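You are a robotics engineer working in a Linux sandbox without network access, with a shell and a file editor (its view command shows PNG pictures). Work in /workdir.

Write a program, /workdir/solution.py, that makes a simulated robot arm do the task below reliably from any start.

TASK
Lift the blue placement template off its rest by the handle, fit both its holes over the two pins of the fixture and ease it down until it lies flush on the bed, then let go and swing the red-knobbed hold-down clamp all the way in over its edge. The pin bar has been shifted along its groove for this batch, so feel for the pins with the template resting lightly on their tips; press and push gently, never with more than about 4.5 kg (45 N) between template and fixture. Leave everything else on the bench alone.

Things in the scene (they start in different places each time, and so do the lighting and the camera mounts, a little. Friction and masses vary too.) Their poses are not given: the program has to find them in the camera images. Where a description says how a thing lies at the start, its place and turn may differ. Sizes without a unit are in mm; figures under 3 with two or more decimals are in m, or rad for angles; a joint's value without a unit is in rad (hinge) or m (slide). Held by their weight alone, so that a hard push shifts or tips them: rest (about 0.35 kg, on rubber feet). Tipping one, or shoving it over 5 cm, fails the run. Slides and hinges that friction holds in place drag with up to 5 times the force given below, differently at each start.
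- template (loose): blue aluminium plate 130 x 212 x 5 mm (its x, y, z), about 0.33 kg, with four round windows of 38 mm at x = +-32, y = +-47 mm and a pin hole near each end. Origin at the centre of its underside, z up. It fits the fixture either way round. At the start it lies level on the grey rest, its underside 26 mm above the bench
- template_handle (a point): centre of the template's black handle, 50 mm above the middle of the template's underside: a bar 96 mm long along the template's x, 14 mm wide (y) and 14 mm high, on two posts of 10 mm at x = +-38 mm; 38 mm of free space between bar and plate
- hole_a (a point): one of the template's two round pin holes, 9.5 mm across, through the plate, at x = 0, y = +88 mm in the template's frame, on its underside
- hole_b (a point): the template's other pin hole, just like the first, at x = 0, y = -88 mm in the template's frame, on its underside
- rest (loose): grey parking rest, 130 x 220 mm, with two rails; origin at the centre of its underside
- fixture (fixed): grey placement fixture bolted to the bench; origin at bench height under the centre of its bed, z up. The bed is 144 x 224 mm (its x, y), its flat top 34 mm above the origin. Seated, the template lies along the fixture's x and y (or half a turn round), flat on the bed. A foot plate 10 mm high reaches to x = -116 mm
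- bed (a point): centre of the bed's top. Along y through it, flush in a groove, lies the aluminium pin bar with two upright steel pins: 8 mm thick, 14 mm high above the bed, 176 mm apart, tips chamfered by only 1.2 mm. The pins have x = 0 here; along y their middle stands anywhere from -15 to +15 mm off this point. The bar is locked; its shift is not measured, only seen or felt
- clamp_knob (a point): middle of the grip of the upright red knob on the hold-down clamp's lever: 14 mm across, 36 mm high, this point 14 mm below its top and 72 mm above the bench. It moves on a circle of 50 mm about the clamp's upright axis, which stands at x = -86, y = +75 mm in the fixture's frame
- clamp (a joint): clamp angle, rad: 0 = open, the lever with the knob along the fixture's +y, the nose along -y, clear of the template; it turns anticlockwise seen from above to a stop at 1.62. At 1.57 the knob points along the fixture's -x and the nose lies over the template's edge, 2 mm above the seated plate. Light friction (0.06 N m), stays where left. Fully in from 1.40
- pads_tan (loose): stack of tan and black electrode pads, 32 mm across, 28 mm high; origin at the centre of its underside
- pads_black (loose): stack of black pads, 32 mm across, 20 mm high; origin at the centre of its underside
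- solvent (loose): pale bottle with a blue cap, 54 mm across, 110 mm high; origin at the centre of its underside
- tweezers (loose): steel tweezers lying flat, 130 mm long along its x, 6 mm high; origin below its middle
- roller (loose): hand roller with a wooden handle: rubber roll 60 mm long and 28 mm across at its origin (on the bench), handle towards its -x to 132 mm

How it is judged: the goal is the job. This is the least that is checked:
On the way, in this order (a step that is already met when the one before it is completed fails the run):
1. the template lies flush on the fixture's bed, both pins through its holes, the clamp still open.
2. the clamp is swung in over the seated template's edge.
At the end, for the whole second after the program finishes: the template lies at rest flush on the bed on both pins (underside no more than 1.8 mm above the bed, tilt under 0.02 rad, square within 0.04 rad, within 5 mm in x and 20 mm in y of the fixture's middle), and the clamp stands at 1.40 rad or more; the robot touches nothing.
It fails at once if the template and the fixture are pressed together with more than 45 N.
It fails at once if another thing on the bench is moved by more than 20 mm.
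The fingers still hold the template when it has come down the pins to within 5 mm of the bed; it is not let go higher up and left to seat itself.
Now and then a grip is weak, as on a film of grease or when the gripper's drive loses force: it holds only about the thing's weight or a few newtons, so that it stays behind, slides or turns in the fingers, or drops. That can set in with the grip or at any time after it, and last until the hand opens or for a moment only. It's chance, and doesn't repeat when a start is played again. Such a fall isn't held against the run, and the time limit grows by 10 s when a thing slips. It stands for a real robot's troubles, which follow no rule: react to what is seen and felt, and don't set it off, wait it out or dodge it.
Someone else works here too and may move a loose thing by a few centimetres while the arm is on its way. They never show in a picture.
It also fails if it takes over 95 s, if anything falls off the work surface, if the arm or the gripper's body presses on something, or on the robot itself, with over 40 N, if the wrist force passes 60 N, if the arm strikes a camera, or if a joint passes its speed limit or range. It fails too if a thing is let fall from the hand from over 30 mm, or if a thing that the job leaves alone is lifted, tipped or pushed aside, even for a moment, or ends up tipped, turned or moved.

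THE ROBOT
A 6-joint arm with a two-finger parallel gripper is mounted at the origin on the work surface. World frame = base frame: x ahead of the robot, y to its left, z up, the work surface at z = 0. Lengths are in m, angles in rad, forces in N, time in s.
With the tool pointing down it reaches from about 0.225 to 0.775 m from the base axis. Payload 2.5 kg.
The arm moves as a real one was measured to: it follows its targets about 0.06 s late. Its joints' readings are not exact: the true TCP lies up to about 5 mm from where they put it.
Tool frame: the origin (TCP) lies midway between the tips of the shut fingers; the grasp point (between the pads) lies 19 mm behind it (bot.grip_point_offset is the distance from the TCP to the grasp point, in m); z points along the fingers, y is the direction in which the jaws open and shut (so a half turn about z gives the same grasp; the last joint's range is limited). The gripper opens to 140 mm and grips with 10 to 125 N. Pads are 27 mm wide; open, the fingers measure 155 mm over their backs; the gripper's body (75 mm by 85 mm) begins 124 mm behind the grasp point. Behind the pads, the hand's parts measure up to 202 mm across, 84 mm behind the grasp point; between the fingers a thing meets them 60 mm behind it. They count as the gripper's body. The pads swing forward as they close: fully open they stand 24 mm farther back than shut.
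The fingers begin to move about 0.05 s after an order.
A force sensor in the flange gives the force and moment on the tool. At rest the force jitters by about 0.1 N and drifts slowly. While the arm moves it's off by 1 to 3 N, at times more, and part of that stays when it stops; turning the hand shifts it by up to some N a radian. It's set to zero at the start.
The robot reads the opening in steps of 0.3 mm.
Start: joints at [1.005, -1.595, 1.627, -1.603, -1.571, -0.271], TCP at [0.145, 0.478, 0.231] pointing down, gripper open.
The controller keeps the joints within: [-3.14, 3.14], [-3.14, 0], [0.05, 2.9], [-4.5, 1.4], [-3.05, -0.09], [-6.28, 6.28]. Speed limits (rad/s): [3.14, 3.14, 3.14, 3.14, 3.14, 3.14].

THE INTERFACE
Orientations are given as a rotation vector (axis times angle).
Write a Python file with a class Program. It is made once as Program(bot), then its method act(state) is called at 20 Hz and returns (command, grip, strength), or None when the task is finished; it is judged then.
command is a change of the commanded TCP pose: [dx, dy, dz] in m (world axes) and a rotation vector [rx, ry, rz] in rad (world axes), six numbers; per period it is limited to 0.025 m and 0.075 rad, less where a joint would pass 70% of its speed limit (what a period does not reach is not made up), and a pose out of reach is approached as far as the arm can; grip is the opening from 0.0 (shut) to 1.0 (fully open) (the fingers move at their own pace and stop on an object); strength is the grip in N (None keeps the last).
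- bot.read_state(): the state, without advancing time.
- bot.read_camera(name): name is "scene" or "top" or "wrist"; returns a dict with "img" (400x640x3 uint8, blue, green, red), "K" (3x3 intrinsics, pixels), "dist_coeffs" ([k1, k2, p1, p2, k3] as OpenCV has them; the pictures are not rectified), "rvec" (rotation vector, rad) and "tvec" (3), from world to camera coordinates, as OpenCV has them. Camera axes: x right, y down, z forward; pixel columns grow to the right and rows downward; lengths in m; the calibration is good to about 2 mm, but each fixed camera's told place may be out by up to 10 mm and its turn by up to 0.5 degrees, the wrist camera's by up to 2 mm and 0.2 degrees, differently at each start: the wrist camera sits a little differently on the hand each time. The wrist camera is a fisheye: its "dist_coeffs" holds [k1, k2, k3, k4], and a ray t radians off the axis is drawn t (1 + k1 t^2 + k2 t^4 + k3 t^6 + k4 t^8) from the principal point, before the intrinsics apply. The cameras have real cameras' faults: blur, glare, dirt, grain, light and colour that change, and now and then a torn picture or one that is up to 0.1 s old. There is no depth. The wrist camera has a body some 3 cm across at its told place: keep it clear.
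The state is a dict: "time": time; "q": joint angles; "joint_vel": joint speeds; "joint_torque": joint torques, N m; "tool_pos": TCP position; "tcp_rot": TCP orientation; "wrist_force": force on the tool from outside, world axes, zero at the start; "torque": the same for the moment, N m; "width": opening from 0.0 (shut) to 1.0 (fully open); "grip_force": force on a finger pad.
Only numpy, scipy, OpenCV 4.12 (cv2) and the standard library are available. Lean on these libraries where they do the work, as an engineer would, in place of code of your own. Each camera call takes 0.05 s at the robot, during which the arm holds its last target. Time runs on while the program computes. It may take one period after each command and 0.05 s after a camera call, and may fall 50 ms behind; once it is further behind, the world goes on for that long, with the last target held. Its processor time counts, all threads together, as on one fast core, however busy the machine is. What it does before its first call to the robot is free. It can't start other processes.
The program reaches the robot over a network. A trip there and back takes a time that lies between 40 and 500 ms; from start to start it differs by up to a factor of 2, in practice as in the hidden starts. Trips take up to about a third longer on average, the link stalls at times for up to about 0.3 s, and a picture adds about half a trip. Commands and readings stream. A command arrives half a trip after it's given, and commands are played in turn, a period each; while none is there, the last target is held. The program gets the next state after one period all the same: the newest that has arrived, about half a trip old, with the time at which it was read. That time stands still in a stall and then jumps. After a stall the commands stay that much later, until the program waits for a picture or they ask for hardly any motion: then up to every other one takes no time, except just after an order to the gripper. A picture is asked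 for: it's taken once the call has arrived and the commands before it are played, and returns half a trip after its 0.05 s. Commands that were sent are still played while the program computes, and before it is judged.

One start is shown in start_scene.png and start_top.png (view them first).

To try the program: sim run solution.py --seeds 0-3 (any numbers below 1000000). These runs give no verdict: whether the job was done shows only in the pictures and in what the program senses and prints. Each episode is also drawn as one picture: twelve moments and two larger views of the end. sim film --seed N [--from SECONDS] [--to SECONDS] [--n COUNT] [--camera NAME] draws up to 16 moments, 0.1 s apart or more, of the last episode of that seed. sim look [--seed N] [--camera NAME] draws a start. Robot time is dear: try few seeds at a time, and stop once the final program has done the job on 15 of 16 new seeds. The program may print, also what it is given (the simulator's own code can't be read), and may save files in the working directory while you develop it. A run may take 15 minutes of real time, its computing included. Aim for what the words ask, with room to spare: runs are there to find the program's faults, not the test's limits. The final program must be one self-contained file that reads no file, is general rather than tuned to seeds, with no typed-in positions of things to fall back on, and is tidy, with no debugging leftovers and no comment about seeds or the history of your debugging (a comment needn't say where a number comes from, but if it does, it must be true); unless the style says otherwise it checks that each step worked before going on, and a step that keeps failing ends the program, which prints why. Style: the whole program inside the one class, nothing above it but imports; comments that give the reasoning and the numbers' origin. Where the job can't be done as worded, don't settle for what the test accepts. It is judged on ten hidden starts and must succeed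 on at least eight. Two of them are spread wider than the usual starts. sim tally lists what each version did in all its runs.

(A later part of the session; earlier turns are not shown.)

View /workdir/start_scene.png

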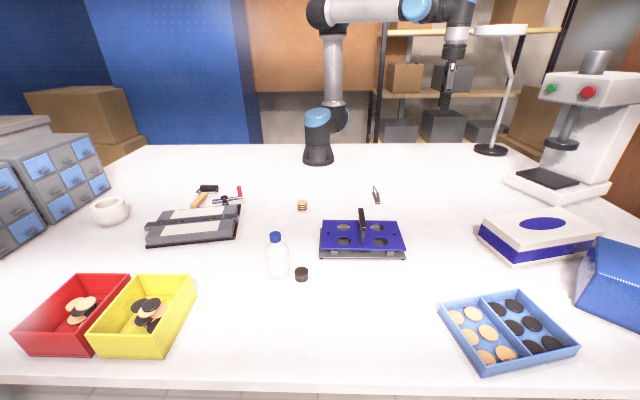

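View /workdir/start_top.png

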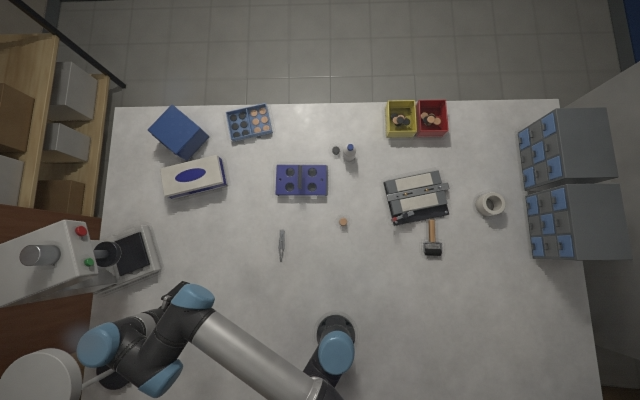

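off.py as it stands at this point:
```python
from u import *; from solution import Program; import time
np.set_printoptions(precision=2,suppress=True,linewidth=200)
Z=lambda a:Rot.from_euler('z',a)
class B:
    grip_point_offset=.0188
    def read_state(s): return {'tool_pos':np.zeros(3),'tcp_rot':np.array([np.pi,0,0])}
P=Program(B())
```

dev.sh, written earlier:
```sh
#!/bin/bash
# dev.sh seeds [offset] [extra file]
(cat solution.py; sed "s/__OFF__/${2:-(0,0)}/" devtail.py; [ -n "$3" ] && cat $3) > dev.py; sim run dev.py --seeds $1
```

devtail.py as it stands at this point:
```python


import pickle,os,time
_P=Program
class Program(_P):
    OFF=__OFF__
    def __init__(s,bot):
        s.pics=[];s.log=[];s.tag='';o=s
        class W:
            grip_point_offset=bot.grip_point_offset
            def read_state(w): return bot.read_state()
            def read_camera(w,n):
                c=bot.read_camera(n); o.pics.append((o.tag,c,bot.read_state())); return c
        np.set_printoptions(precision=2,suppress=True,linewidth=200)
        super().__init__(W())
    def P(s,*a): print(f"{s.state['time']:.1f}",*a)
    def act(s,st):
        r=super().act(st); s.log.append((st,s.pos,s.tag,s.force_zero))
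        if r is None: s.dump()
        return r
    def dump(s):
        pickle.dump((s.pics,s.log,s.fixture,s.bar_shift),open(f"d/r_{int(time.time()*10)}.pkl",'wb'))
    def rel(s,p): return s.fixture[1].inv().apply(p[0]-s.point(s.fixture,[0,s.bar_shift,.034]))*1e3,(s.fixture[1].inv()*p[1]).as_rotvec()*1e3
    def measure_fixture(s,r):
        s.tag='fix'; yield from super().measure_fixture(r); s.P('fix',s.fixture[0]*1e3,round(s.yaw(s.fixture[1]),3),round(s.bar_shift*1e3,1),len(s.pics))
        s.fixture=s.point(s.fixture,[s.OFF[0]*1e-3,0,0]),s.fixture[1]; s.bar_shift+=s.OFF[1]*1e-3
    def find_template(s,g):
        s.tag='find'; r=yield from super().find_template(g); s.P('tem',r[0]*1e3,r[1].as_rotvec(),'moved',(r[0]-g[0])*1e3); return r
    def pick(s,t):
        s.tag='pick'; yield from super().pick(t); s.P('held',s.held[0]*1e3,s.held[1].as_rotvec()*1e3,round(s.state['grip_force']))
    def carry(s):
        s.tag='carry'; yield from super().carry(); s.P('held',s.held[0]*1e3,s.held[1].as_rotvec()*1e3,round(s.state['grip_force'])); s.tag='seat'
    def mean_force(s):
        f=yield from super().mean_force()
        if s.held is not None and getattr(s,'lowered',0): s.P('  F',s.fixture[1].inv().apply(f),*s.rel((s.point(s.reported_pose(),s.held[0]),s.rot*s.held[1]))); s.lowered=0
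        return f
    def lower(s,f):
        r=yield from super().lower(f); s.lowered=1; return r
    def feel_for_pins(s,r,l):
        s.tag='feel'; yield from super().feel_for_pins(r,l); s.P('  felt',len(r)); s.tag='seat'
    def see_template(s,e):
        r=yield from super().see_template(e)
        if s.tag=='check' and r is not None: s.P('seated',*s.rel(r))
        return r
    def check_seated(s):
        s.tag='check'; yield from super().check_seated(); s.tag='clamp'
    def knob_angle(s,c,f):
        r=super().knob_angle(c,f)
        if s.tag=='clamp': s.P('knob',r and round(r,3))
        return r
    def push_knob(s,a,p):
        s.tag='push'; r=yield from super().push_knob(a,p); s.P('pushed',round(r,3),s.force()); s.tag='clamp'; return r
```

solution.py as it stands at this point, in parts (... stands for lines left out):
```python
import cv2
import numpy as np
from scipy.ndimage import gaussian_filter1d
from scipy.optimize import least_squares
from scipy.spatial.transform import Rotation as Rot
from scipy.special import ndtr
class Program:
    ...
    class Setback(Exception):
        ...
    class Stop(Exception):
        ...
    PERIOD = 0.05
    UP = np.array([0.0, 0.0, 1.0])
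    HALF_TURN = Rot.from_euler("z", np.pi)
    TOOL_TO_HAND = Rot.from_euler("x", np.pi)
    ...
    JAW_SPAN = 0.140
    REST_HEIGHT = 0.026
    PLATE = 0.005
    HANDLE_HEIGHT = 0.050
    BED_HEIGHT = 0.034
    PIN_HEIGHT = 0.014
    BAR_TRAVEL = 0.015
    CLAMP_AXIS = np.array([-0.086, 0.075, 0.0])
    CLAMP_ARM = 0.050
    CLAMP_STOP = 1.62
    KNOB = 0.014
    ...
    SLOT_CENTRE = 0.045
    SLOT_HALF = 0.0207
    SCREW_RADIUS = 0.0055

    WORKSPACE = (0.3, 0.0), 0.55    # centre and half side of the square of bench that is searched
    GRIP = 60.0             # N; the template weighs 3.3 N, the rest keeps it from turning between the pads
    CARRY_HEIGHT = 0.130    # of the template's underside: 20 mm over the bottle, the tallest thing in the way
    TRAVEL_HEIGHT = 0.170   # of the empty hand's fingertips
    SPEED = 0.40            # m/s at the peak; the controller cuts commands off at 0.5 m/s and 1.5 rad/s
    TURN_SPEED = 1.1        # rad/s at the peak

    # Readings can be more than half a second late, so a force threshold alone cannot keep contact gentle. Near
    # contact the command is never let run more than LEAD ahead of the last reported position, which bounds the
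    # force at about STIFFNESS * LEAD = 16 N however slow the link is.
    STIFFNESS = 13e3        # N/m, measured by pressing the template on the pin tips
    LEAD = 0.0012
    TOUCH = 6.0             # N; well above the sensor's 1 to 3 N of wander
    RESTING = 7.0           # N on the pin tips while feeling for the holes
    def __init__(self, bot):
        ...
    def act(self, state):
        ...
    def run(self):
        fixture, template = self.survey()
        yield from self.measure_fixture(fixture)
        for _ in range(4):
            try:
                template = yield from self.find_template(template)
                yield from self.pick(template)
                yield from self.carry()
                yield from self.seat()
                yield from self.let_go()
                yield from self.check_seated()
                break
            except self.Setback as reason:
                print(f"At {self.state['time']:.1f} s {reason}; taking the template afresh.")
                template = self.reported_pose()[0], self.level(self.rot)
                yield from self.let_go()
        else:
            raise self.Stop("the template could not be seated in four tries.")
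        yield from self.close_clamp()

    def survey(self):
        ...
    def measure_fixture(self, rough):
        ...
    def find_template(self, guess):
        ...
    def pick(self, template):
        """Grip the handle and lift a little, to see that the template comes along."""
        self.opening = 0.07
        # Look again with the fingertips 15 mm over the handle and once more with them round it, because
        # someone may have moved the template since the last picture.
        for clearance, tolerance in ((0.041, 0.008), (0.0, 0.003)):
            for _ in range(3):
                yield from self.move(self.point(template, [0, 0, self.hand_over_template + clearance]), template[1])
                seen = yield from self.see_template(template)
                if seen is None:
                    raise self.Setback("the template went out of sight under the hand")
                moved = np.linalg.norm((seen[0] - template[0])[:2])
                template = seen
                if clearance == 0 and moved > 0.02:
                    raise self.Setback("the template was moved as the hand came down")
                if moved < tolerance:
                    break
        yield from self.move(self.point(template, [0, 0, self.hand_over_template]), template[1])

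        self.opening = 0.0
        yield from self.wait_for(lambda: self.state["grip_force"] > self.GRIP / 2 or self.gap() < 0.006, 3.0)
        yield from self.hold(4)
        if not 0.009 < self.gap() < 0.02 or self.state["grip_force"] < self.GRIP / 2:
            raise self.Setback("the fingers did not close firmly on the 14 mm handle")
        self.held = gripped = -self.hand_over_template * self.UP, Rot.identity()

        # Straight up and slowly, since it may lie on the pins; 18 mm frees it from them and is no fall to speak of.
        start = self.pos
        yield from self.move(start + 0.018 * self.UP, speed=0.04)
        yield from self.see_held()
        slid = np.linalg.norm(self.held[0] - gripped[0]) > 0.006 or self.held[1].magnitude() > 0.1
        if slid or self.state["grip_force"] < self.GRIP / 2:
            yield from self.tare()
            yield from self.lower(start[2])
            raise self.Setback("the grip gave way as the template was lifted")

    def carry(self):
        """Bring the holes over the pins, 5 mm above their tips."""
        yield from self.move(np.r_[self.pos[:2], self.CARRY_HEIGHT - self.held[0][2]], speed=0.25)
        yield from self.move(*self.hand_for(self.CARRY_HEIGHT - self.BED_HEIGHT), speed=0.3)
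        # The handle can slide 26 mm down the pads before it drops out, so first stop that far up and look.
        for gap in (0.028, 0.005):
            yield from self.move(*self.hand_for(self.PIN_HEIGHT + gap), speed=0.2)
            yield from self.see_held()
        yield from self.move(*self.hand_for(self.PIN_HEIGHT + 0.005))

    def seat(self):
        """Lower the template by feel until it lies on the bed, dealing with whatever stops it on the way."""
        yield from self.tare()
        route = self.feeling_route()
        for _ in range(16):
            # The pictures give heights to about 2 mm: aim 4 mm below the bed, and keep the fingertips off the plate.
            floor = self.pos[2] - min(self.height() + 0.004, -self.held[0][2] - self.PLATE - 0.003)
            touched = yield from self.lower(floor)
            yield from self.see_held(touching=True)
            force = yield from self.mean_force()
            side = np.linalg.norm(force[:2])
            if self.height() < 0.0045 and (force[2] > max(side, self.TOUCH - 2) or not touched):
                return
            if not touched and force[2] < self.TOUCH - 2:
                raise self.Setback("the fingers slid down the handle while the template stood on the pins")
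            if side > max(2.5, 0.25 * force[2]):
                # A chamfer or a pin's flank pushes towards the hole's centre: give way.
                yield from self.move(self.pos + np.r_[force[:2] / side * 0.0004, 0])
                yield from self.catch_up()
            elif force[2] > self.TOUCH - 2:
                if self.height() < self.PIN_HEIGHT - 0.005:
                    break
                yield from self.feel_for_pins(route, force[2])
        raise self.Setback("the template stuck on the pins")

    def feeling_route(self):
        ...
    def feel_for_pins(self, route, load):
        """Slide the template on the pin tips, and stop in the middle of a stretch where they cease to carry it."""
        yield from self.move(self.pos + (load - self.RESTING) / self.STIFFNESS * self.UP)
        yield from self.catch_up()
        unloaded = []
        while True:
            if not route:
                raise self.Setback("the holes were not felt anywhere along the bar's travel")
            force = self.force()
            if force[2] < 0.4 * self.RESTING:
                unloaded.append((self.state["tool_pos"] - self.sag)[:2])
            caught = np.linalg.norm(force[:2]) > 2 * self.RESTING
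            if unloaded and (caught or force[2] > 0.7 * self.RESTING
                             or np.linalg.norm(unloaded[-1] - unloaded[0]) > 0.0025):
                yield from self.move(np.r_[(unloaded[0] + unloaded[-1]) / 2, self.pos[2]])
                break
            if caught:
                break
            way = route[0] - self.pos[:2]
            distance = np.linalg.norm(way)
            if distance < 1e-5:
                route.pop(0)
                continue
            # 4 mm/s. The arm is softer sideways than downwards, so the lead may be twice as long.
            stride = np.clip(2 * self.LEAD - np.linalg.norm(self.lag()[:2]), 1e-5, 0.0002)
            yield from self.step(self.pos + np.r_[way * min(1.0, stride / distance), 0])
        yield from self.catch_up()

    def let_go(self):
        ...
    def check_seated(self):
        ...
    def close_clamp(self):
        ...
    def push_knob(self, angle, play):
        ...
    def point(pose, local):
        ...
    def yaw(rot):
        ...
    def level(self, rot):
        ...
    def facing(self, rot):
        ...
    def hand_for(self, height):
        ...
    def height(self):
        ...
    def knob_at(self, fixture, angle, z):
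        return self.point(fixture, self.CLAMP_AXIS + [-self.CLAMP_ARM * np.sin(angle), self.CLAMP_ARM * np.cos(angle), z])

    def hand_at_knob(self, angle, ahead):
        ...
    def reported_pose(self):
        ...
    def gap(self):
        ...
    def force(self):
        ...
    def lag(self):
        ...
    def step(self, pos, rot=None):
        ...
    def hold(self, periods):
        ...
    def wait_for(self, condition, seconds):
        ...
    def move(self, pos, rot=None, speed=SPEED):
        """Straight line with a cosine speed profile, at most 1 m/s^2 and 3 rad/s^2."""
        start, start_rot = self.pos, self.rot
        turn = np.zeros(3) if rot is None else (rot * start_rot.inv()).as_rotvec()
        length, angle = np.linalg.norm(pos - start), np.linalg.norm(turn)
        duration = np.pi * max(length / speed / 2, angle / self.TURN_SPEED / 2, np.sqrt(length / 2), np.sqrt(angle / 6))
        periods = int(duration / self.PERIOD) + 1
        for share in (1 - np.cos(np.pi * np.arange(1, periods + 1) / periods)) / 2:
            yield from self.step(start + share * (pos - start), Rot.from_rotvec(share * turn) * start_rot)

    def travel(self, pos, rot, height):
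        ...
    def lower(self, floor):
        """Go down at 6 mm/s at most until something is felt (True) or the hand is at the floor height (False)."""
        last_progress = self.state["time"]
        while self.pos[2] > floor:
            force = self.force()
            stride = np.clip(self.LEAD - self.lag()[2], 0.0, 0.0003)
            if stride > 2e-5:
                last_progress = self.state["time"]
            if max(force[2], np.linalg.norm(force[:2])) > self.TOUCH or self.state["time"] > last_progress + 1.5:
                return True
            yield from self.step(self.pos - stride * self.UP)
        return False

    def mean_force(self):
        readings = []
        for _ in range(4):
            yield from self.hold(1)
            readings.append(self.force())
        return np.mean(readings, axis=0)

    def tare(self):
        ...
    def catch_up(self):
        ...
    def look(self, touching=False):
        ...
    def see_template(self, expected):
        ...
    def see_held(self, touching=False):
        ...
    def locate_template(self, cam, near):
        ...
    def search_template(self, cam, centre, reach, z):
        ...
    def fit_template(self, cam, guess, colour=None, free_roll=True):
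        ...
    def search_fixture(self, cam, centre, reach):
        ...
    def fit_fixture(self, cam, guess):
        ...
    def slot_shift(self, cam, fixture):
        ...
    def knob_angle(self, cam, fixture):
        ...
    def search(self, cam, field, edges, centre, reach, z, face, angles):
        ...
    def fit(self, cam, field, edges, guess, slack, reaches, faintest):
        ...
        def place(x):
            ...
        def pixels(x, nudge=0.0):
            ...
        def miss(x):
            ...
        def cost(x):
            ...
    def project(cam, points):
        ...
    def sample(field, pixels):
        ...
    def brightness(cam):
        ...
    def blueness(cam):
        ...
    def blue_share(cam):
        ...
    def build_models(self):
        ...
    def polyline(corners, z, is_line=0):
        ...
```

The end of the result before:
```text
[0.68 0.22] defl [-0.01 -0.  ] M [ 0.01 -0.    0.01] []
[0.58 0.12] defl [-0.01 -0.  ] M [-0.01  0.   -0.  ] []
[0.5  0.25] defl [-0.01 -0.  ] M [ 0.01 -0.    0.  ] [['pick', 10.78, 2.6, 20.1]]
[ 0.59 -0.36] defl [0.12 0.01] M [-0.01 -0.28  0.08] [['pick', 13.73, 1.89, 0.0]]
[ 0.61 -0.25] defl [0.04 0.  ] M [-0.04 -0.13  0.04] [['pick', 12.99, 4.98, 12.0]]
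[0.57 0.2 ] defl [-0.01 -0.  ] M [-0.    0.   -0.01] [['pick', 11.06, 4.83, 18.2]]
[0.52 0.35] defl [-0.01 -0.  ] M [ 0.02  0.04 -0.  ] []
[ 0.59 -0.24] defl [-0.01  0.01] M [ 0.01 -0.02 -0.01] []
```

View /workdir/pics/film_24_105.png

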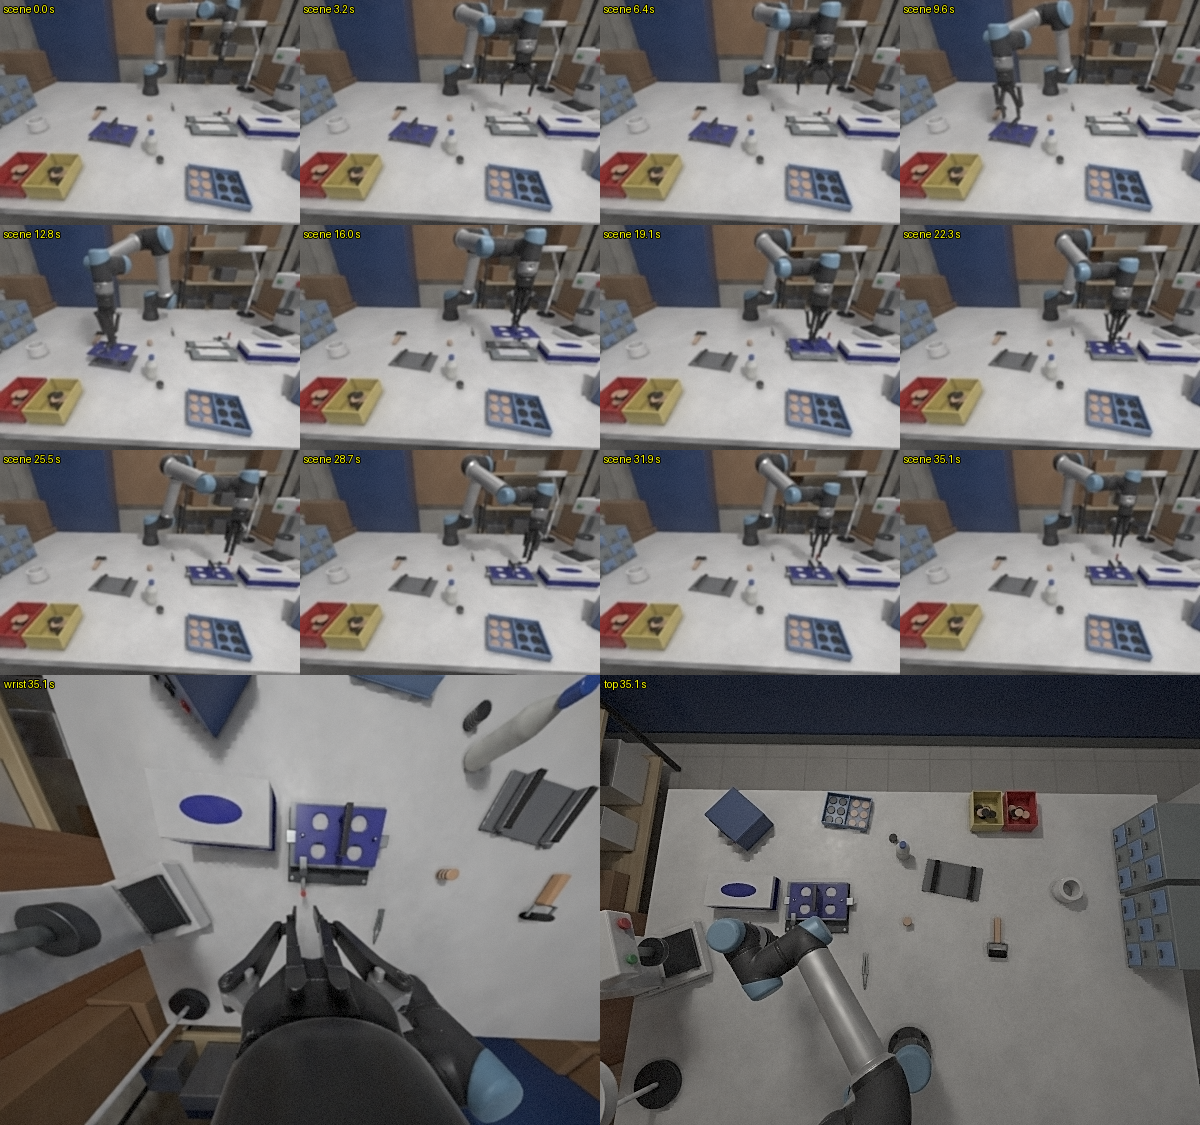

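```bash
cd /workdir; python3 - <<'E'
s=open('solution.py').read()
def rep(a,b):
    global s
    assert s.count(a)==1,a
    s=s.replace(a,b)
rep('''                yield from self.carry()
                yield from self.seat()
''','''                yield from self.place()
''')
rep('''    def carry(self):''','''    def place(self):
        """Seat the held template. If it will not go down it is lifted off and lined up anew, never just let go."""
        for _ in range(2):
            yield from self.carry()
            if (yield from self.seat()):
                return
            print(f"At {self.state['time']:.1f} s the template would not go down the pins; lifting it off.")
            yield from self.move(self.pos + self.CLEAR_OF_PINS * self.UP, speed=0.04)
            yield from self.see_held()
        raise self.Stop("the holes do not go over the pins.")

    def carry(self):''')
rep('''since it may lie on the pins; 18 mm frees it from them and is no fall to speak of.''','''since it may lie on the pins.''')
rep("start + 0.018 * self.UP","start + self.CLEAR_OF_PINS * self.UP")
rep('''    TRAVEL_HEIGHT = ''','''    CLEAR_OF_PINS = 0.018   # a lift that frees the template from the pins and is no fall to speak of
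    TRAVEL_HEIGHT = ''')
rep('''"""Lower the template by feel until it lies on the bed, dealing with whatever stops it on the way."""''','''"""Lower the template by feel, dealing with whatever stops it on the way; True once it lies on the bed."""''')
rep('''or not touched):
                return
''','''or not touched):
                return True
''')
rep('''                if self.height() < self.PIN_HEIGHT - 0.005:
                    break''','''                if self.height() < self.PIN_HEIGHT - 0.005 or not route:
                    break''')
rep('''        raise self.Setback("the template stuck on the pins")''','''        return False''')
rep('''        while True:
            if not route:
                raise self.Setback("the holes were not felt anywhere along the bar's travel")
''','''        while route:
''')
rep('''        return self.point(fixture, self.CLAMP_AXIS + [-self.CLAMP_ARM * np.sin(angle), self.CLAMP_ARM * np.cos(angle), z])''','''        lever = self.CLAMP_ARM * np.array([-np.sin(angle), np.cos(angle), 0.0])
        return self.point(fixture, self.CLAMP_AXIS + lever + z * self.UP)''')
rep('''        duration = np.pi * max(length / speed / 2, angle / self.TURN_SPEED / 2, np.sqrt(length / 2), np.sqrt(angle / 6))''','''        duration = np.pi / 2 * max(length / speed, angle / self.TURN_SPEED, np.sqrt(2 * length), np.sqrt(angle / 1.5))''')
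open('solution.py','w').write(s)
E
sed -i "s/yield from super().carry()/yield from super().carry()/" devtail.py
cat > t8.py <<'E'
from off import *; import glob
rng=np.random.default_rng(0);bad=0;n=0
for f in sorted(glob.glob('d/r_*')):
    pics,L,fx,sh=pickle.load(open(f,'rb'));P.fixture=fx
    t,c,s=[p for p in pics if p[0]=='pick'][0];P.state=s;p,r=P.reported_pose()
    true,q0=P.fit_template(c,(p-[0,0,.072],r))
    def look(touching=False):
        return c; yield
    P.look=look
    for k in range(6):
        a=rng.uniform(0,6.3);d=rng.uniform(.005,.05)
        g=P.see_template((true[0]+[d*np.cos(a),d*np.sin(a),0],true[1]*Z(rng.uniform(-.25,.25))))
        try: next(g)
        except StopIteration as e: o=e.value
        n+=1
        if o is None or np.linalg.norm(o[0]-true[0])>.003 or (o[1].inv()*true[1]).magnitude()>.03:
            bad+=1;print(round(d,3),o and ((o[0]-true[0])*1e3,(true[1].inv()*o[1]).as_rotvec()))
print(bad,n)
E
python3 t8.py
cat > drop.py <<E

_Q=Program
class Program(_Q):
    n=0
    def act(s,st):
        r=super().act(st)
        if r and s.tag=='seat':
            s.n+=1
            if 14<s.n<19: return r[0],.15,r[2]
        return r
E
./dev.sh 7 "(0,0)" drop.py
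```

```text
0 114
seed 7: ran (31.62 s, 1.27 s of it while the program computed)
  peaks (forces smoothed over 0.04 s; joint_speed as a share of its limit): {'wrist_N': 19.18, 'joint_speed': 0.42}
  printed:
    5.7 fix [584.84 222.1    1.17] -0.222 4.3 4
    8.6 tem [ 563.41 -225.95   24.45] [-0.   -0.    0.47] moved [-4.59 -1.95 -1.55]
    12.7 held [  0.09   0.35 -31.37] [-0.    0.    3.85] 59
    17.5 held [  0.37   0.31 -31.36] [-0.    0.    2.14] 59
    19.4   F [-2.47 -1.57 14.22] [ 0.51  0.11 -0.7 ] [-0.   -0.   -2.21]
    20.6 seated [ 0.82 -0.2  -0.18] [-0.    0.   -1.95]
    23.2 knob 0.075
    28.6 pushed 1.682 [10.78 10.78 -4.89]
    30.3 knob 1.609
    Done at 30.3 s: template seated, clamp seen at 1.61 rad.
seed 7 drawn, picture: /workdir/pics/film_25_7.png
1 run
```

```bash
cd /workdir; python3 - <<'E'
s=open('solution.py').read()
def rep(a,b):
    global s
    assert s.count(a)==1,a
    s=s.replace(a,b)
rep('''or not touched):
                return True
''','''or not touched):
                if self.held[0][2] < hanging - 0.007:
                    raise self.Setback("the template slid down the pins by itself instead of being eased down")
                return True
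''')
rep('''        route = self.feeling_route()
''','''        route = self.feeling_route()
        hanging = self.held[0][2]
''')
rep('''        yield from self.move(np.r_[self.pos[:2], self.CARRY_HEIGHT - self.held[0][2]], speed=0.25)
        yield from self.move(*self.hand_for(self.CARRY_HEIGHT - self.BED_HEIGHT), speed=0.3)
''','''        pos, rot = self.hand_for(self.CARRY_HEIGHT - self.BED_HEIGHT)
        already_there = np.linalg.norm((pos - self.pos)[:2]) < 0.005 and (rot * self.rot.inv()).magnitude() < 0.05
        if not already_there:
            yield from self.move(np.r_[self.pos[:2], pos[2]], speed=0.25)
            yield from self.move(pos, rot, speed=0.3)
''')
rep("        for _ in range(4):\n            try:","        for _ in range(5):\n            try:")
rep("in four tries","in five tries")
open('solution.py','w').write(s)
E
./dev.sh 7 "(0,0)" drop.py; awk 'length>120' solution.py; sed -n 60,300p solution.py
```

```text
seed 7: ran (44.33 s, 1.48 s of it while the program computed)
  peaks (forces smoothed over 0.04 s; joint_speed as a share of its limit): {'wrist_N': 19.19, 'joint_speed': 0.42}
  printed:
    5.7 fix [584.84 222.1    1.16] -0.222 4.3 4
    8.6 tem [ 563.4  -225.95   24.48] [-0.   -0.    0.47] moved [-4.6  -1.95 -1.52]
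    12.7 held [  0.11   0.26 -31.39] [-0.    0.    3.82] 59
    17.6 held [  0.38   0.33 -31.43] [-0.    0.    2.15] 59
    19.5   F [-2.25 -1.49 14.19] [ 0.46  0.08 -0.73] [-0.   -0.   -1.78]
    At 19.5 s the template slid down the pins by itself instead of being eased down; taking the template afresh.
    21.6 tem [586.34 225.9   36.07] [-0.    0.   -0.22] moved [  0.35  -0.3  -47.3 ]
    25.6 held [ -0.07   0.45 -32.61] [-0.   -0.    2.35] 60
    27.2 held [ -0.12   0.49 -32.86] [-0.   -0.    2.59] 60
    32.1   F [-2.59 -0.85 12.39] [ 0.6  -0.08 -0.94] [-1.54 -1.71 -0.68]
    33.3 seated [ 0.71 -0.49 -0.71] [-0.   -0.   -1.08]
    36.0 knob 0.074
    41.3 pushed 1.682 [10.06  9.61 -4.84]
    43.0 knob 1.609
    Done at 43.0 s: template seated, clamp seen at 1.61 rad.
seed 7 drawn, picture: /workdir/pics/film_26_7.png
1 run
    # force at about STIFFNESS * LEAD = 16 N however slow the link is.
    STIFFNESS = 13e3        # N/m, measured by pressing the template on the pin tips
    LEAD = 0.0012
    TOUCH = 6.0             # N; well above the sensor's 1 to 3 N of wander
    RESTING = 7.0           # N on the pin tips while feeling for the holes

    def __init__(self, bot):
        self.bot = bot
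        self.build_models()
        self.state = bot.read_state()
        self.pos, self.rot = self.reported_pose()       # the commanded hand pose
        self.home = self.pos, self.rot
        self.opening = self.JAW_SPAN
        self.hand_over_template = self.HANDLE_HEIGHT - bot.grip_point_offset
        self.held = None                                # the template's pose in the hand, while it is gripped
        self.fixture = self.bar_shift = None
        self.force_zero, self.sag = np.zeros(3), np.zeros(3)
        self.job = self.run()

    def act(self, state):
        self.state = state
        try:
            return next(self.job), self.opening / self.JAW_SPAN, self.GRIP
        except StopIteration:
            return None
        except self.Stop as reason:
            print(f"Stopped at {state['time']:.1f} s: {reason}")
            return None

    # ------------------------------------------------------------------ the job

    def run(self):
        fixture, template = self.survey()
        yield from self.measure_fixture(fixture)
        for _ in range(5):
            try:
                template = yield from self.find_template(template)
                yield from self.pick(template)
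                yield from self.place()
                yield from self.let_go()
                yield from self.check_seated()
                break
            except self.Setback as reason:
                print(f"At {self.state['time']:.1f} s {reason}; taking the template afresh.")
                template = self.reported_pose()[0], self.level(self.rot)
                yield from self.let_go()
        else:
            raise self.Stop("the template could not be seated in five tries.")
        yield from self.close_clamp()

    def survey(self):
        """Rough poses of fixture and template from the top camera."""
        for _ in range(3):
            cam = self.bot.read_camera("top")
            fixture, fixture_score = self.search_fixture(cam, *self.WORKSPACE)
            template, template_score = self.search_template(cam, *self.WORKSPACE, self.REST_HEIGHT)
            if fixture_score > 0.45 and template_score > 0.55:
                return fixture, template
        raise self.Stop("the top camera does not show both fixture and template.")

    def measure_fixture(self, rough):
        """Measure the fixture's pose and the bar's shift before the template hides them."""
        # Confirm it from above, standing back so that the fingers hide little. Should the top camera have been
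        # fooled, the fisheye takes in the whole workspace from there.
        for _ in range(3):
            yield from self.travel(self.point(rough, [-0.06, 0, 0]), rough[1], 0.15)
            cam = yield from self.look()
            pose, score = self.search_fixture(cam, rough[0], 0.06)
            if score > 0.55:
                break
            rough, _ = self.search_fixture(cam, *self.WORKSPACE)
        else:
            raise self.Stop("the wrist camera does not find the fixture.")
        pose, _ = self.fit_fixture(cam, pose)
        # Only foot plate and clamp tell the fixture's sides apart, so let the red knob have the last word.
        turned = pose[0], pose[1] * self.HALF_TURN
        if self.knob_angle(cam, pose) is None and self.knob_angle(cam, turned) is not None:
            pose = turned

        # Close views from different spots, so that glare or dirt spoils only one, until two agree to 0.8 mm.
        views = []
        for x, y in ((-0.035, 0.0), (-0.02, -0.012), (-0.05, 0.015), (-0.03, -0.03), (-0.06, 0.0)):
            yield from self.move(self.point(pose, [x, y, 0.08]), pose[1])
            cam = yield from self.look()
            seen, support = self.fit_fixture(cam, pose)
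            if support < 0.45:
                continue
            shift = self.slot_shift(cam, seen)
            view = np.r_[seen[0], self.yaw(pose[1].inv() * seen[1]), shift, self.point(seen, [0, shift, 0])[:2]]
            agreeing = [other for other in views if np.linalg.norm(other[5:] - view[5:]) < 0.0008]
            views.append(view)
            if agreeing:
                views = agreeing + [view]
                break
        if not views:
            raise self.Stop("the fixture's edges cannot be made out from close by.")
        middle = np.median(views, axis=0)
        # Touching down shows the bed to be 2 mm higher, relative to the template, than the pictures make it.
        self.fixture = middle[:3] + 0.002 * self.UP, pose[1] * Rot.from_euler("z", middle[3])
        self.bar_shift = middle[4]

    def find_template(self, guess):
        """Find the template near a guessed pose. It may have been moved, or have fallen and lie aslant."""
        for _ in range(3):
            rot = self.facing(guess[1])
            yield from self.travel(guess[0] + rot.apply([-0.05, 0, 0]), rot, self.TRAVEL_HEIGHT)
            cam = yield from self.look()
            pose, support = self.locate_template(cam, guess[0])
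            if support > 0.5:
                return pose[0], self.facing(pose[1])
            yield from self.travel(*self.home, self.home[0][2])
            guess, _ = self.search_template(self.bot.read_camera("top"), *self.WORKSPACE, self.REST_HEIGHT)
        raise self.Stop("the template is nowhere to be seen with its handle up.")

    def pick(self, template):
        """Grip the handle and lift a little, to see that the template comes along."""
        self.opening = 0.07
        # Look again with the fingertips 15 mm over the handle and once more with them round it, because
        # someone may have moved the template since the last picture.
        for clearance, tolerance in ((0.041, 0.008), (0.0, 0.003)):
            for _ in range(3):
                yield from self.move(self.point(template, [0, 0, self.hand_over_template + clearance]), template[1])
                seen = yield from self.see_template(template)
                if seen is None:
                    raise self.Setback("the template went out of sight under the hand")
                moved = np.linalg.norm((seen[0] - template[0])[:2])
                template = seen
                if clearance == 0 and moved > 0.02:
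                    raise self.Setback("the template was moved as the hand came down")
                if moved < tolerance:
                    break
        yield from self.move(self.point(template, [0, 0, self.hand_over_template]), template[1])

        self.opening = 0.0
        yield from self.wait_for(lambda: self.state["grip_force"] > self.GRIP / 2 or self.gap() < 0.006, 3.0)
        yield from self.hold(4)
        if not 0.009 < self.gap() < 0.02 or self.state["grip_force"] < self.GRIP / 2:
            raise self.Setback("the fingers did not close firmly on the 14 mm handle")
        self.held = gripped = -self.hand_over_template * self.UP, Rot.identity()

        # Straight up and slowly, since it may lie on the pins.
        start = self.pos
        yield from self.move(start + self.CLEAR_OF_PINS * self.UP, speed=0.04)
        yield from self.see_held()
        slid = np.linalg.norm(self.held[0] - gripped[0]) > 0.006 or self.held[1].magnitude() > 0.1
        if slid or self.state["grip_force"] < self.GRIP / 2:
            yield from self.tare()
            yield from self.lower(start[2])
            raise self.Setback("the grip gave way as the template was lifted")

    def place(self):
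        """Seat the held template. If it will not go down it is lifted off and lined up anew, never just let go."""
        for _ in range(2):
            yield from self.carry()
            if (yield from self.seat()):
                return
            print(f"At {self.state['time']:.1f} s the template would not go down the pins; lifting it off.")
            yield from self.move(self.pos + self.CLEAR_OF_PINS * self.UP, speed=0.04)
            yield from self.see_held()
        raise self.Stop("the holes do not go over the pins.")

    def carry(self):
        """Bring the holes over the pins, 5 mm above their tips."""
        pos, rot = self.hand_for(self.CARRY_HEIGHT - self.BED_HEIGHT)
        already_there = np.linalg.norm((pos - self.pos)[:2]) < 0.005 and (rot * self.rot.inv()).magnitude() < 0.05
        if not already_there:
            yield from self.move(np.r_[self.pos[:2], pos[2]], speed=0.25)
            yield from self.move(pos, rot, speed=0.3)
        # The handle can slide 26 mm down the pads before it drops out, so first stop that far up and look.
        for gap in (0.028, 0.005):
            yield from self.move(*self.hand_for(self.PIN_HEIGHT + gap), speed=0.2)
            yield from self.see_held()
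        yield from self.move(*self.hand_for(self.PIN_HEIGHT + 0.005))

    def seat(self):
        """Lower the template by feel, dealing with whatever stops it on the way; True once it lies on the bed."""
        yield from self.tare()
        route = self.feeling_route()
        hanging = self.held[0][2]
        for _ in range(16):
            # The pictures give heights to about 2 mm: aim 4 mm below the bed, and keep the fingertips off the plate.
            floor = self.pos[2] - min(self.height() + 0.004, -self.held[0][2] - self.PLATE - 0.003)
            touched = yield from self.lower(floor)
            yield from self.see_held(touching=True)
            force = yield from self.mean_force()
            side = np.linalg.norm(force[:2])
            if self.height() < 0.0045 and (force[2] > max(side, self.TOUCH - 2) or not touched):
                if self.held[0][2] < hanging - 0.007:
                    raise self.Setback("the template slid down the pins by itself instead of being eased down")
                return True
            if not touched and force[2] < self.TOUCH - 2:
                raise self.Setback("the fingers slid down the handle while the template stood on the pins")
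            if side > max(2.5, 0.25 * force[2]):
                # A chamfer or a pin's flank pushes towards the hole's centre: give way.
                yield from self.move(self.pos + np.r_[force[:2] / side * 0.0004, 0])
                yield from self.catch_up()
            elif force[2] > self.TOUCH - 2:
                if self.height() < self.PIN_HEIGHT - 0.005 or not route:
                    break
                yield from self.feel_for_pins(route, force[2])
        return False

    def feeling_route(self):
        """Hand positions (x, y) to slide through: round the spot seen, then along the bar's whole travel.

        Hole and chamfer catch within 0.75 + 1.2 mm, so lanes 2.2 mm apart leave no gaps.
        """
        lane, near = 0.0022, 0.004
        ends = [end * (self.BAR_TRAVEL + 0.002) - self.bar_shift for end in (-1, 1)]
        corners = [(0, near), (0, -near), (lane, -near), (lane, near), (-lane, near), (-lane, -near), (0, -near),
                   (0, ends[0]), (0, ends[1])]
        return [self.point((self.pos, self.fixture[1]), [x, y, 0])[:2] for x, y in corners]

    def feel_for_pins(self, route, load):
        """Slide the template on the pin tips, and stop in the middle of a stretch where they cease to carry it."""
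        yield from self.move(self.pos + (load - self.RESTING) / self.STIFFNESS * self.UP)
        yield from self.catch_up()
        unloaded = []
        while route:
            force = self.force()
            if force[2] < 0.4 * self.RESTING:
                unloaded.append((self.state["tool_pos"] - self.sag)[:2])
            caught = np.linalg.norm(force[:2]) > 2 * self.RESTING
            if unloaded and (caught or force[2] > 0.7 * self.RESTING
                             or np.linalg.norm(unloaded[-1] - unloaded[0]) > 0.0025):
                yield from self.move(np.r_[(unloaded[0] + unloaded[-1]) / 2, self.pos[2]])
                break
            if caught:
                break
            way = route[0] - self.pos[:2]
            distance = np.linalg.norm(way)
            if distance < 1e-5:
                route.pop(0)
                continue
            # 4 mm/s. The arm is softer sideways than downwards, so the lead may be twice as long.
            stride = np.clip(2 * self.LEAD - np.linalg.norm(self.lag()[:2]), 1e-5, 0.0002)
            yield from self.step(self.pos + np.r_[way * min(1.0, stride / distance), 0])
        yield from self.catch_up()

    def let_go(self):
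        """Open the fingers and draw them up clear of the handle."""
```

```bash
cd /workdir; sim run solution.py --seeds 500-507
```

```text
seed 500: ran (34.58 s, 1.29 s of it while the program computed)
  peaks (forces smoothed over 0.04 s; joint_speed as a share of its limit): {'wrist_N': 18.24, 'joint_speed': 0.38}
  printed:
    Done at 33.2 s: template seated, clamp seen at 1.63 rad.
seed 501: ran (33.41 s, 1.27 s of it while the program computed)
  peaks (forces smoothed over 0.04 s; joint_speed as a share of its limit): {'wrist_N': 16.76, 'joint_speed': 0.4}
  printed:
    Done at 32.1 s: template seated, clamp seen at 1.63 rad.
seed 502: ran (32.35 s, 1.27 s of it while the program computed)
  peaks (forces smoothed over 0.04 s; joint_speed as a share of its limit): {'wrist_N': 15.39, 'joint_speed': 0.39}
  printed:
    Done at 31.0 s: template seated, clamp seen at 1.62 rad.
seed 503: ran (34.6 s, 1.3 s of it while the program computed)
  peaks (forces smoothed over 0.04 s; joint_speed as a share of its limit): {'wrist_N': 18.08, 'joint_speed': 0.42}
  printed:
    Done at 33.3 s: template seated, clamp seen at 1.63 rad.
seed 504: ran (33.21 s, 1.14 s of it while the program computed)
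  peaks (forces smoothed over 0.04 s; joint_speed as a share of its limit): {'wrist_N': 19.58, 'joint_speed': 0.38}
  printed:
    Done at 31.9 s: template seated, clamp seen at 1.62 rad.
seed 505: ran (34.85 s, 1.23 s of it while the program computed)
  peaks (forces smoothed over 0.04 s; joint_speed as a share of its limit): {'wrist_N': 22.4, 'joint_speed': 0.36}
  printed:
    Done at 33.5 s: template seated, clamp seen at 1.63 rad.
seed 506: ran (32.97 s, 1.23 s of it while the program computed)
  peaks (forces smoothed over 0.04 s; joint_speed as a share of its limit): {'wrist_N': 15.9, 'joint_speed': 0.4}
  printed:
    Done at 31.7 s: template seated, clamp seen at 1.62 rad.
seed 507: ran (33.17 s, 1.28 s of it while the program computed)
  peaks (forces smoothed over 0.04 s; joint_speed as a share of its limit): {'wrist_N': 18.57, 'joint_speed': 0.48}
  printed:
    Done at 31.9 s: template seated, clamp seen at 1.63 rad.
seed 500 drawn, picture: /workdir/pics/film_34_500.png
seed 501 drawn, picture: /workdir/pics/film_34_501.png
seed 502 drawn, picture: /workdir/pics/film_34_502.png
seed 503 drawn, picture: /workdir/pics/film_34_503.png
seed 504 drawn, picture: /workdir/pics/film_34_504.png
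seed 505 drawn, picture: /workdir/pics/film_34_505.png
seed 506 drawn, picture: /workdir/pics/film_34_506.png
seed 507 drawn, picture: /workdir/pics/film_34_507.png
8 run
```

```bash
cd /workdir; sim run solution.py --seeds 508-515; python3 -c "
import cv2,glob,numpy as np
I=[]
for s in range(500,516):
    im=cv2.imread(glob.glob(f'pics/film_*_{s}.png')[0]); a=cv2.resize(im[770:930,240:420],None,fx=2.2,fy=2.2,interpolation=cv2.INTER_CUBIC); cv2.putText(a,str(s),(5,22),0,.7,(0,0,255),2); I.append(a)
cv2.imwrite('m.png',np.vstack([np.hstack(I[i:i+4]) for i in range(0,16,4)]))
I=[]
for s in range(500,516):
    im=cv2.imread(glob.glob(f'pics/film_*_{s}.png')[0]); I.append(np.vstack([cv2.resize(im[y+80:y+185,x+50:x+250],None,fx=2,fy=2) for x,y in((0,0),(900,450))]))
cv2.imwrite('m2.png',np.vstack([np.hstack(I[i:i+4]) for i in range(0,16,4)]))"
```

View /workdir/m.png

View /workdir/m2.png

```text
seed 508: ran (33.94 s, 1.29 s of it while the program computed)
  peaks (forces smoothed over 0.04 s; joint_speed as a share of its limit): {'wrist_N': 14.99, 'joint_speed': 0.39}
  printed:
    Done at 32.6 s: template seated, clamp seen at 1.61 rad.
seed 509: ran (34.58 s, 1.27 s of it while the program computed)
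  peaks (forces smoothed over 0.04 s; joint_speed as a share of its limit): {'wrist_N': 15.41, 'joint_speed': 0.38}
  printed:
    Done at 33.2 s: template seated, clamp seen at 1.63 rad.
seed 510: ran (40.83 s, 1.43 s of it while the program computed)
  peaks (forces smoothed over 0.04 s; joint_speed as a share of its limit): {'wrist_N': 16.88, 'joint_speed': 0.39}
  printed:
    At 13.7 s the grip gave way as the template was lifted; taking the template afresh.
    Done at 39.5 s: template seated, clamp seen at 1.61 rad.
seed 511: ran (33.55 s, 1.27 s of it while the program computed)
  peaks (forces smoothed over 0.04 s; joint_speed as a share of its limit): {'wrist_N': 14.98, 'joint_speed': 0.39}
  printed:
    Done at 32.2 s: template seated, clamp seen at 1.62 rad.
seed 512: ran (36.02 s, 1.25 s of it while the program computed)
  peaks (forces smoothed over 0.04 s; joint_speed as a share of its limit): {'wrist_N': 24.84, 'joint_speed': 0.4}
  printed:
    Done at 34.7 s: template seated, clamp seen at 1.62 rad.
seed 513: ran (35.14 s, 1.23 s of it while the program computed)
  peaks (forces smoothed over 0.04 s; joint_speed as a share of its limit): {'wrist_N': 19.76, 'joint_speed': 0.36}
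  printed:
    Done at 33.8 s: template seated, clamp seen at 1.62 rad.
seed 514: ran (32.13 s, 1.23 s of it while the program computed)
  peaks (forces smoothed over 0.04 s; joint_speed as a share of its limit): {'wrist_N': 15.53, 'joint_speed': 0.4}
  printed:
    Done at 30.8 s: template seated, clamp seen at 1.61 rad.
seed 515: ran (34.43 s, 1.23 s of it while the program computed)
  peaks (forces smoothed over 0.04 s; joint_speed as a share of its limit): {'wrist_N': 17.8, 'joint_speed': 0.36}
  printed:
    Done at 33.1 s: template seated, clamp seen at 1.62 rad.
seed 508 drawn, picture: /workdir/pics/film_42_508.png
seed 509 drawn, picture: /workdir/pics/film_42_509.png
seed 510 drawn, picture: /workdir/pics/film_42_510.png
seed 511 drawn, picture: /workdir/pics/film_42_511.png
seed 512 drawn, picture: /workdir/pics/film_42_512.png
seed 513 drawn, picture: /workdir/pics/film_42_513.png
seed 514 drawn, picture: /workdir/pics/film_42_514.png
seed 515 drawn, picture: /workdir/pics/film_42_515.png
8 run
```

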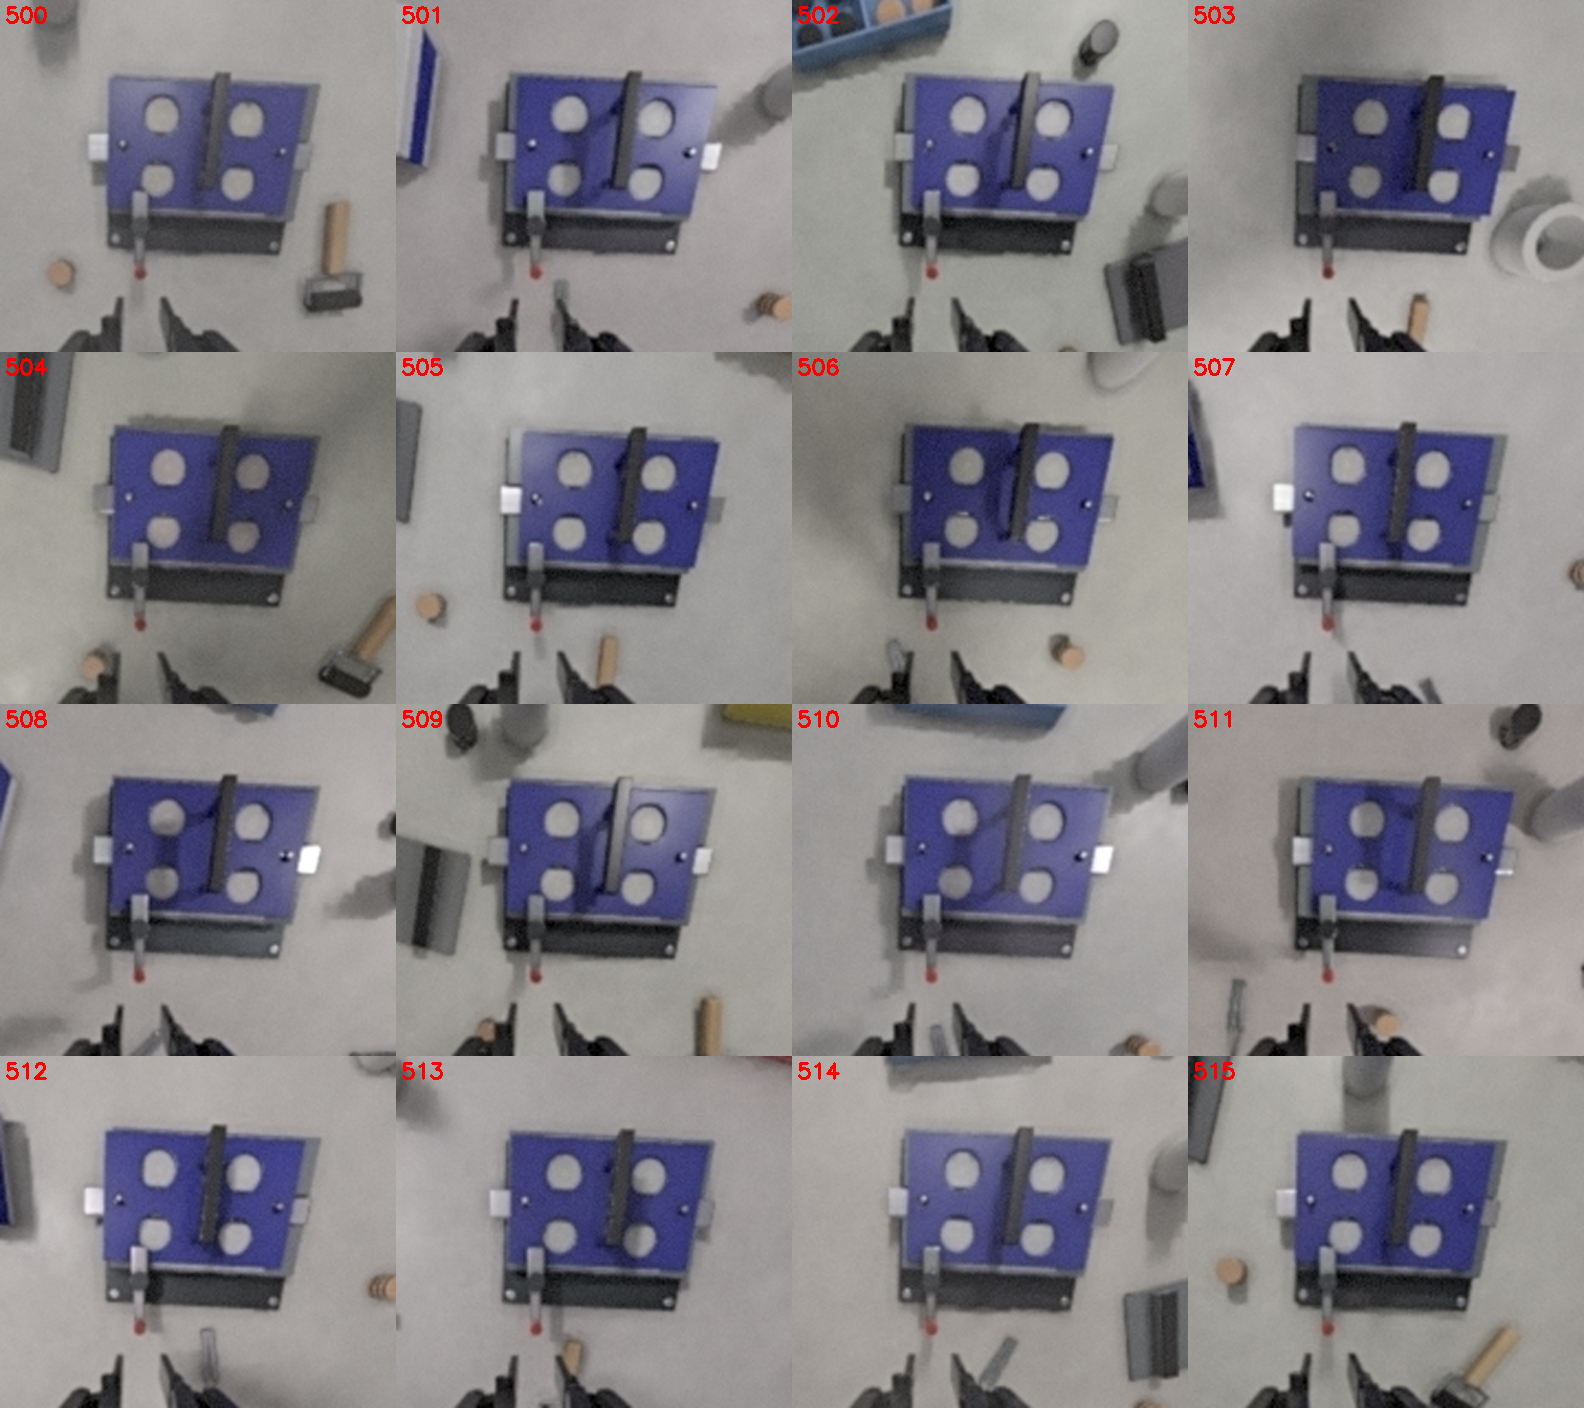

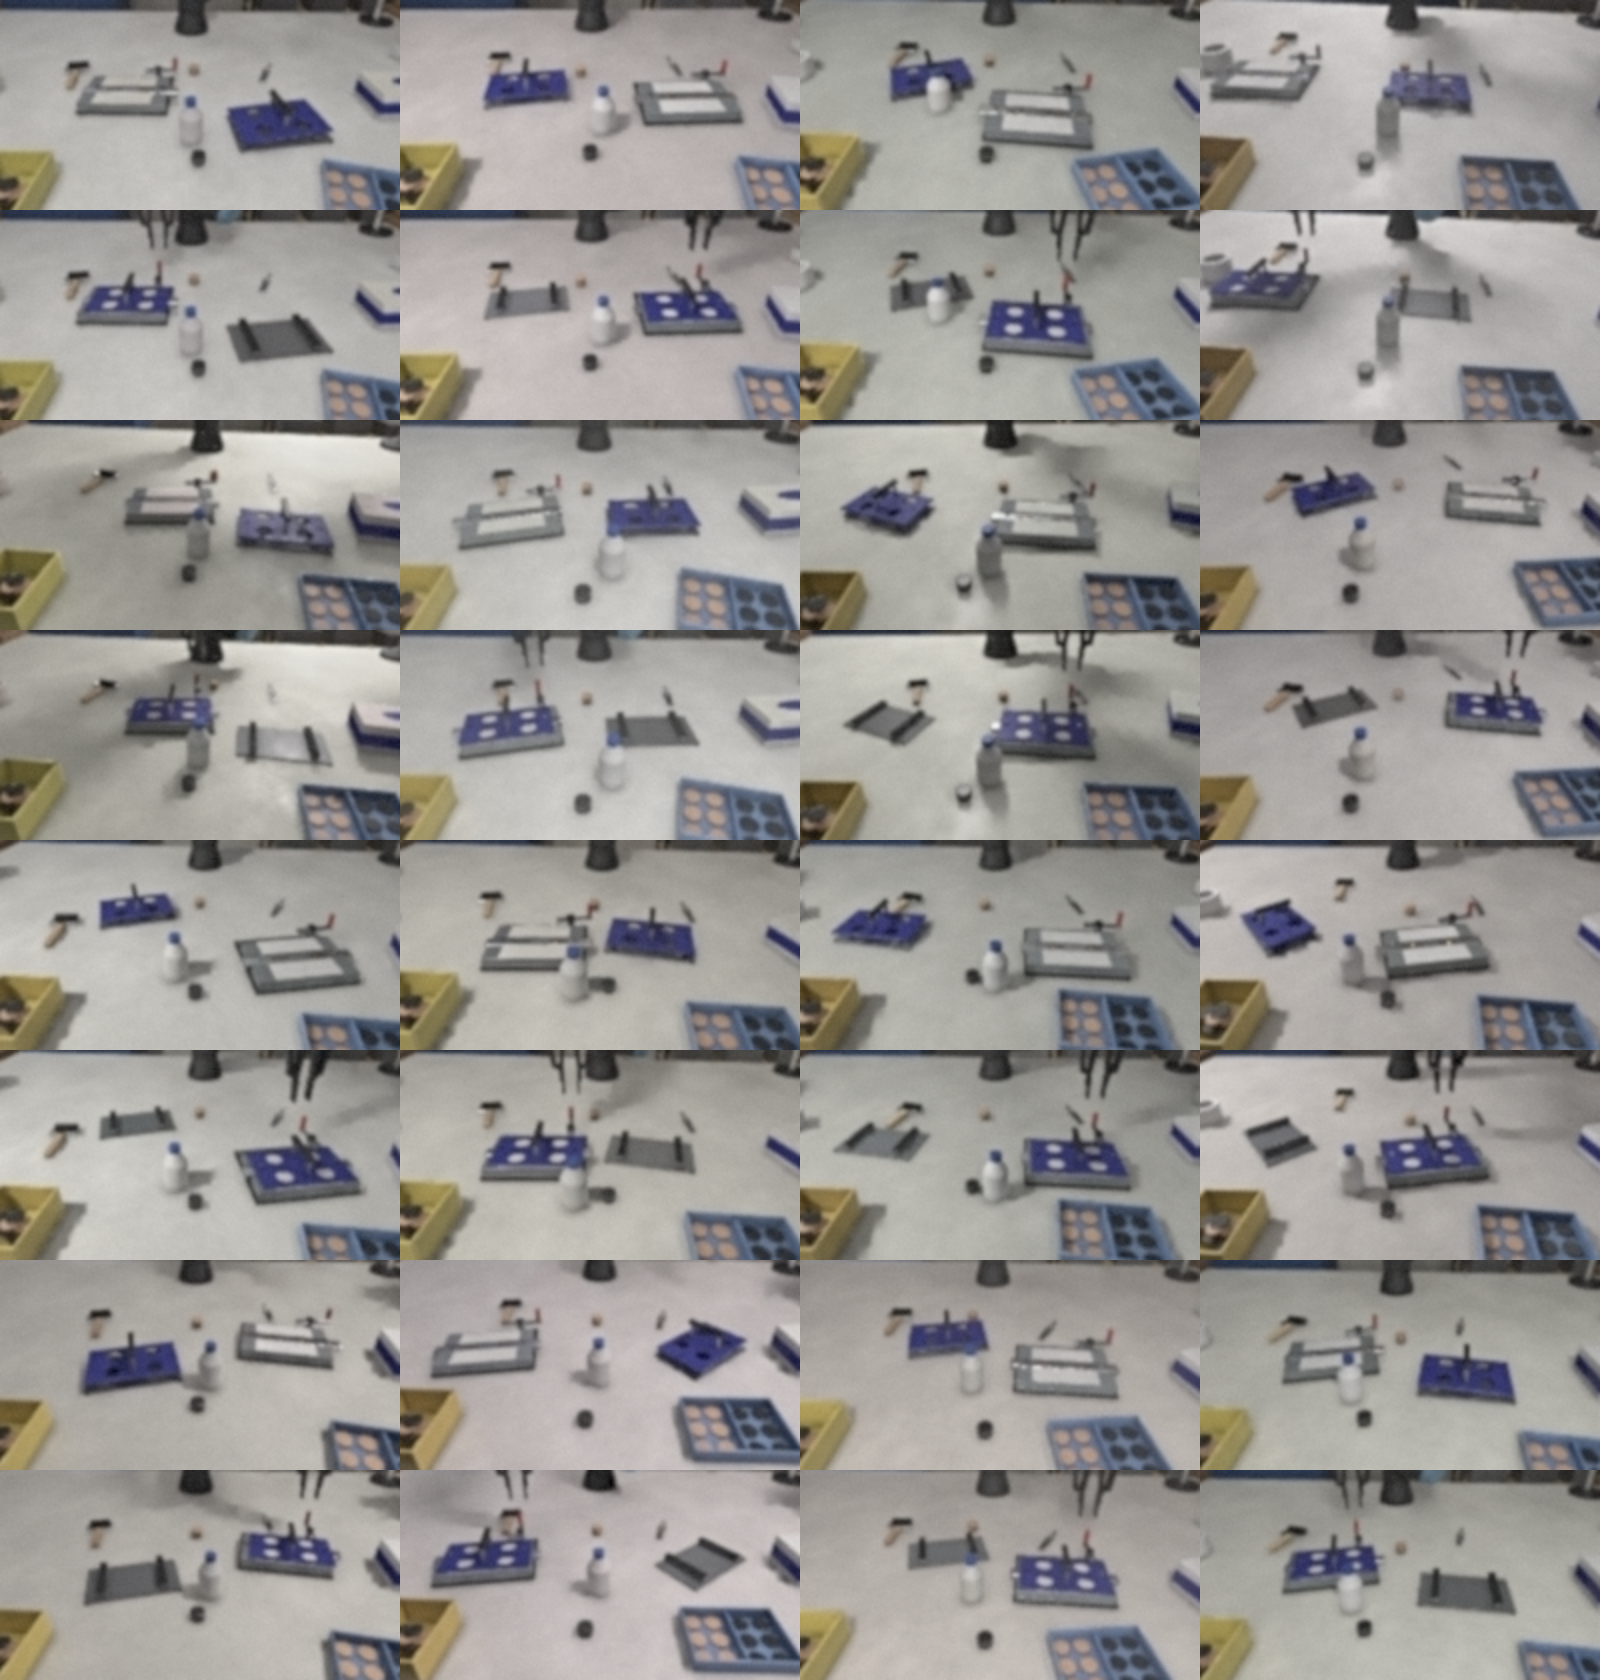

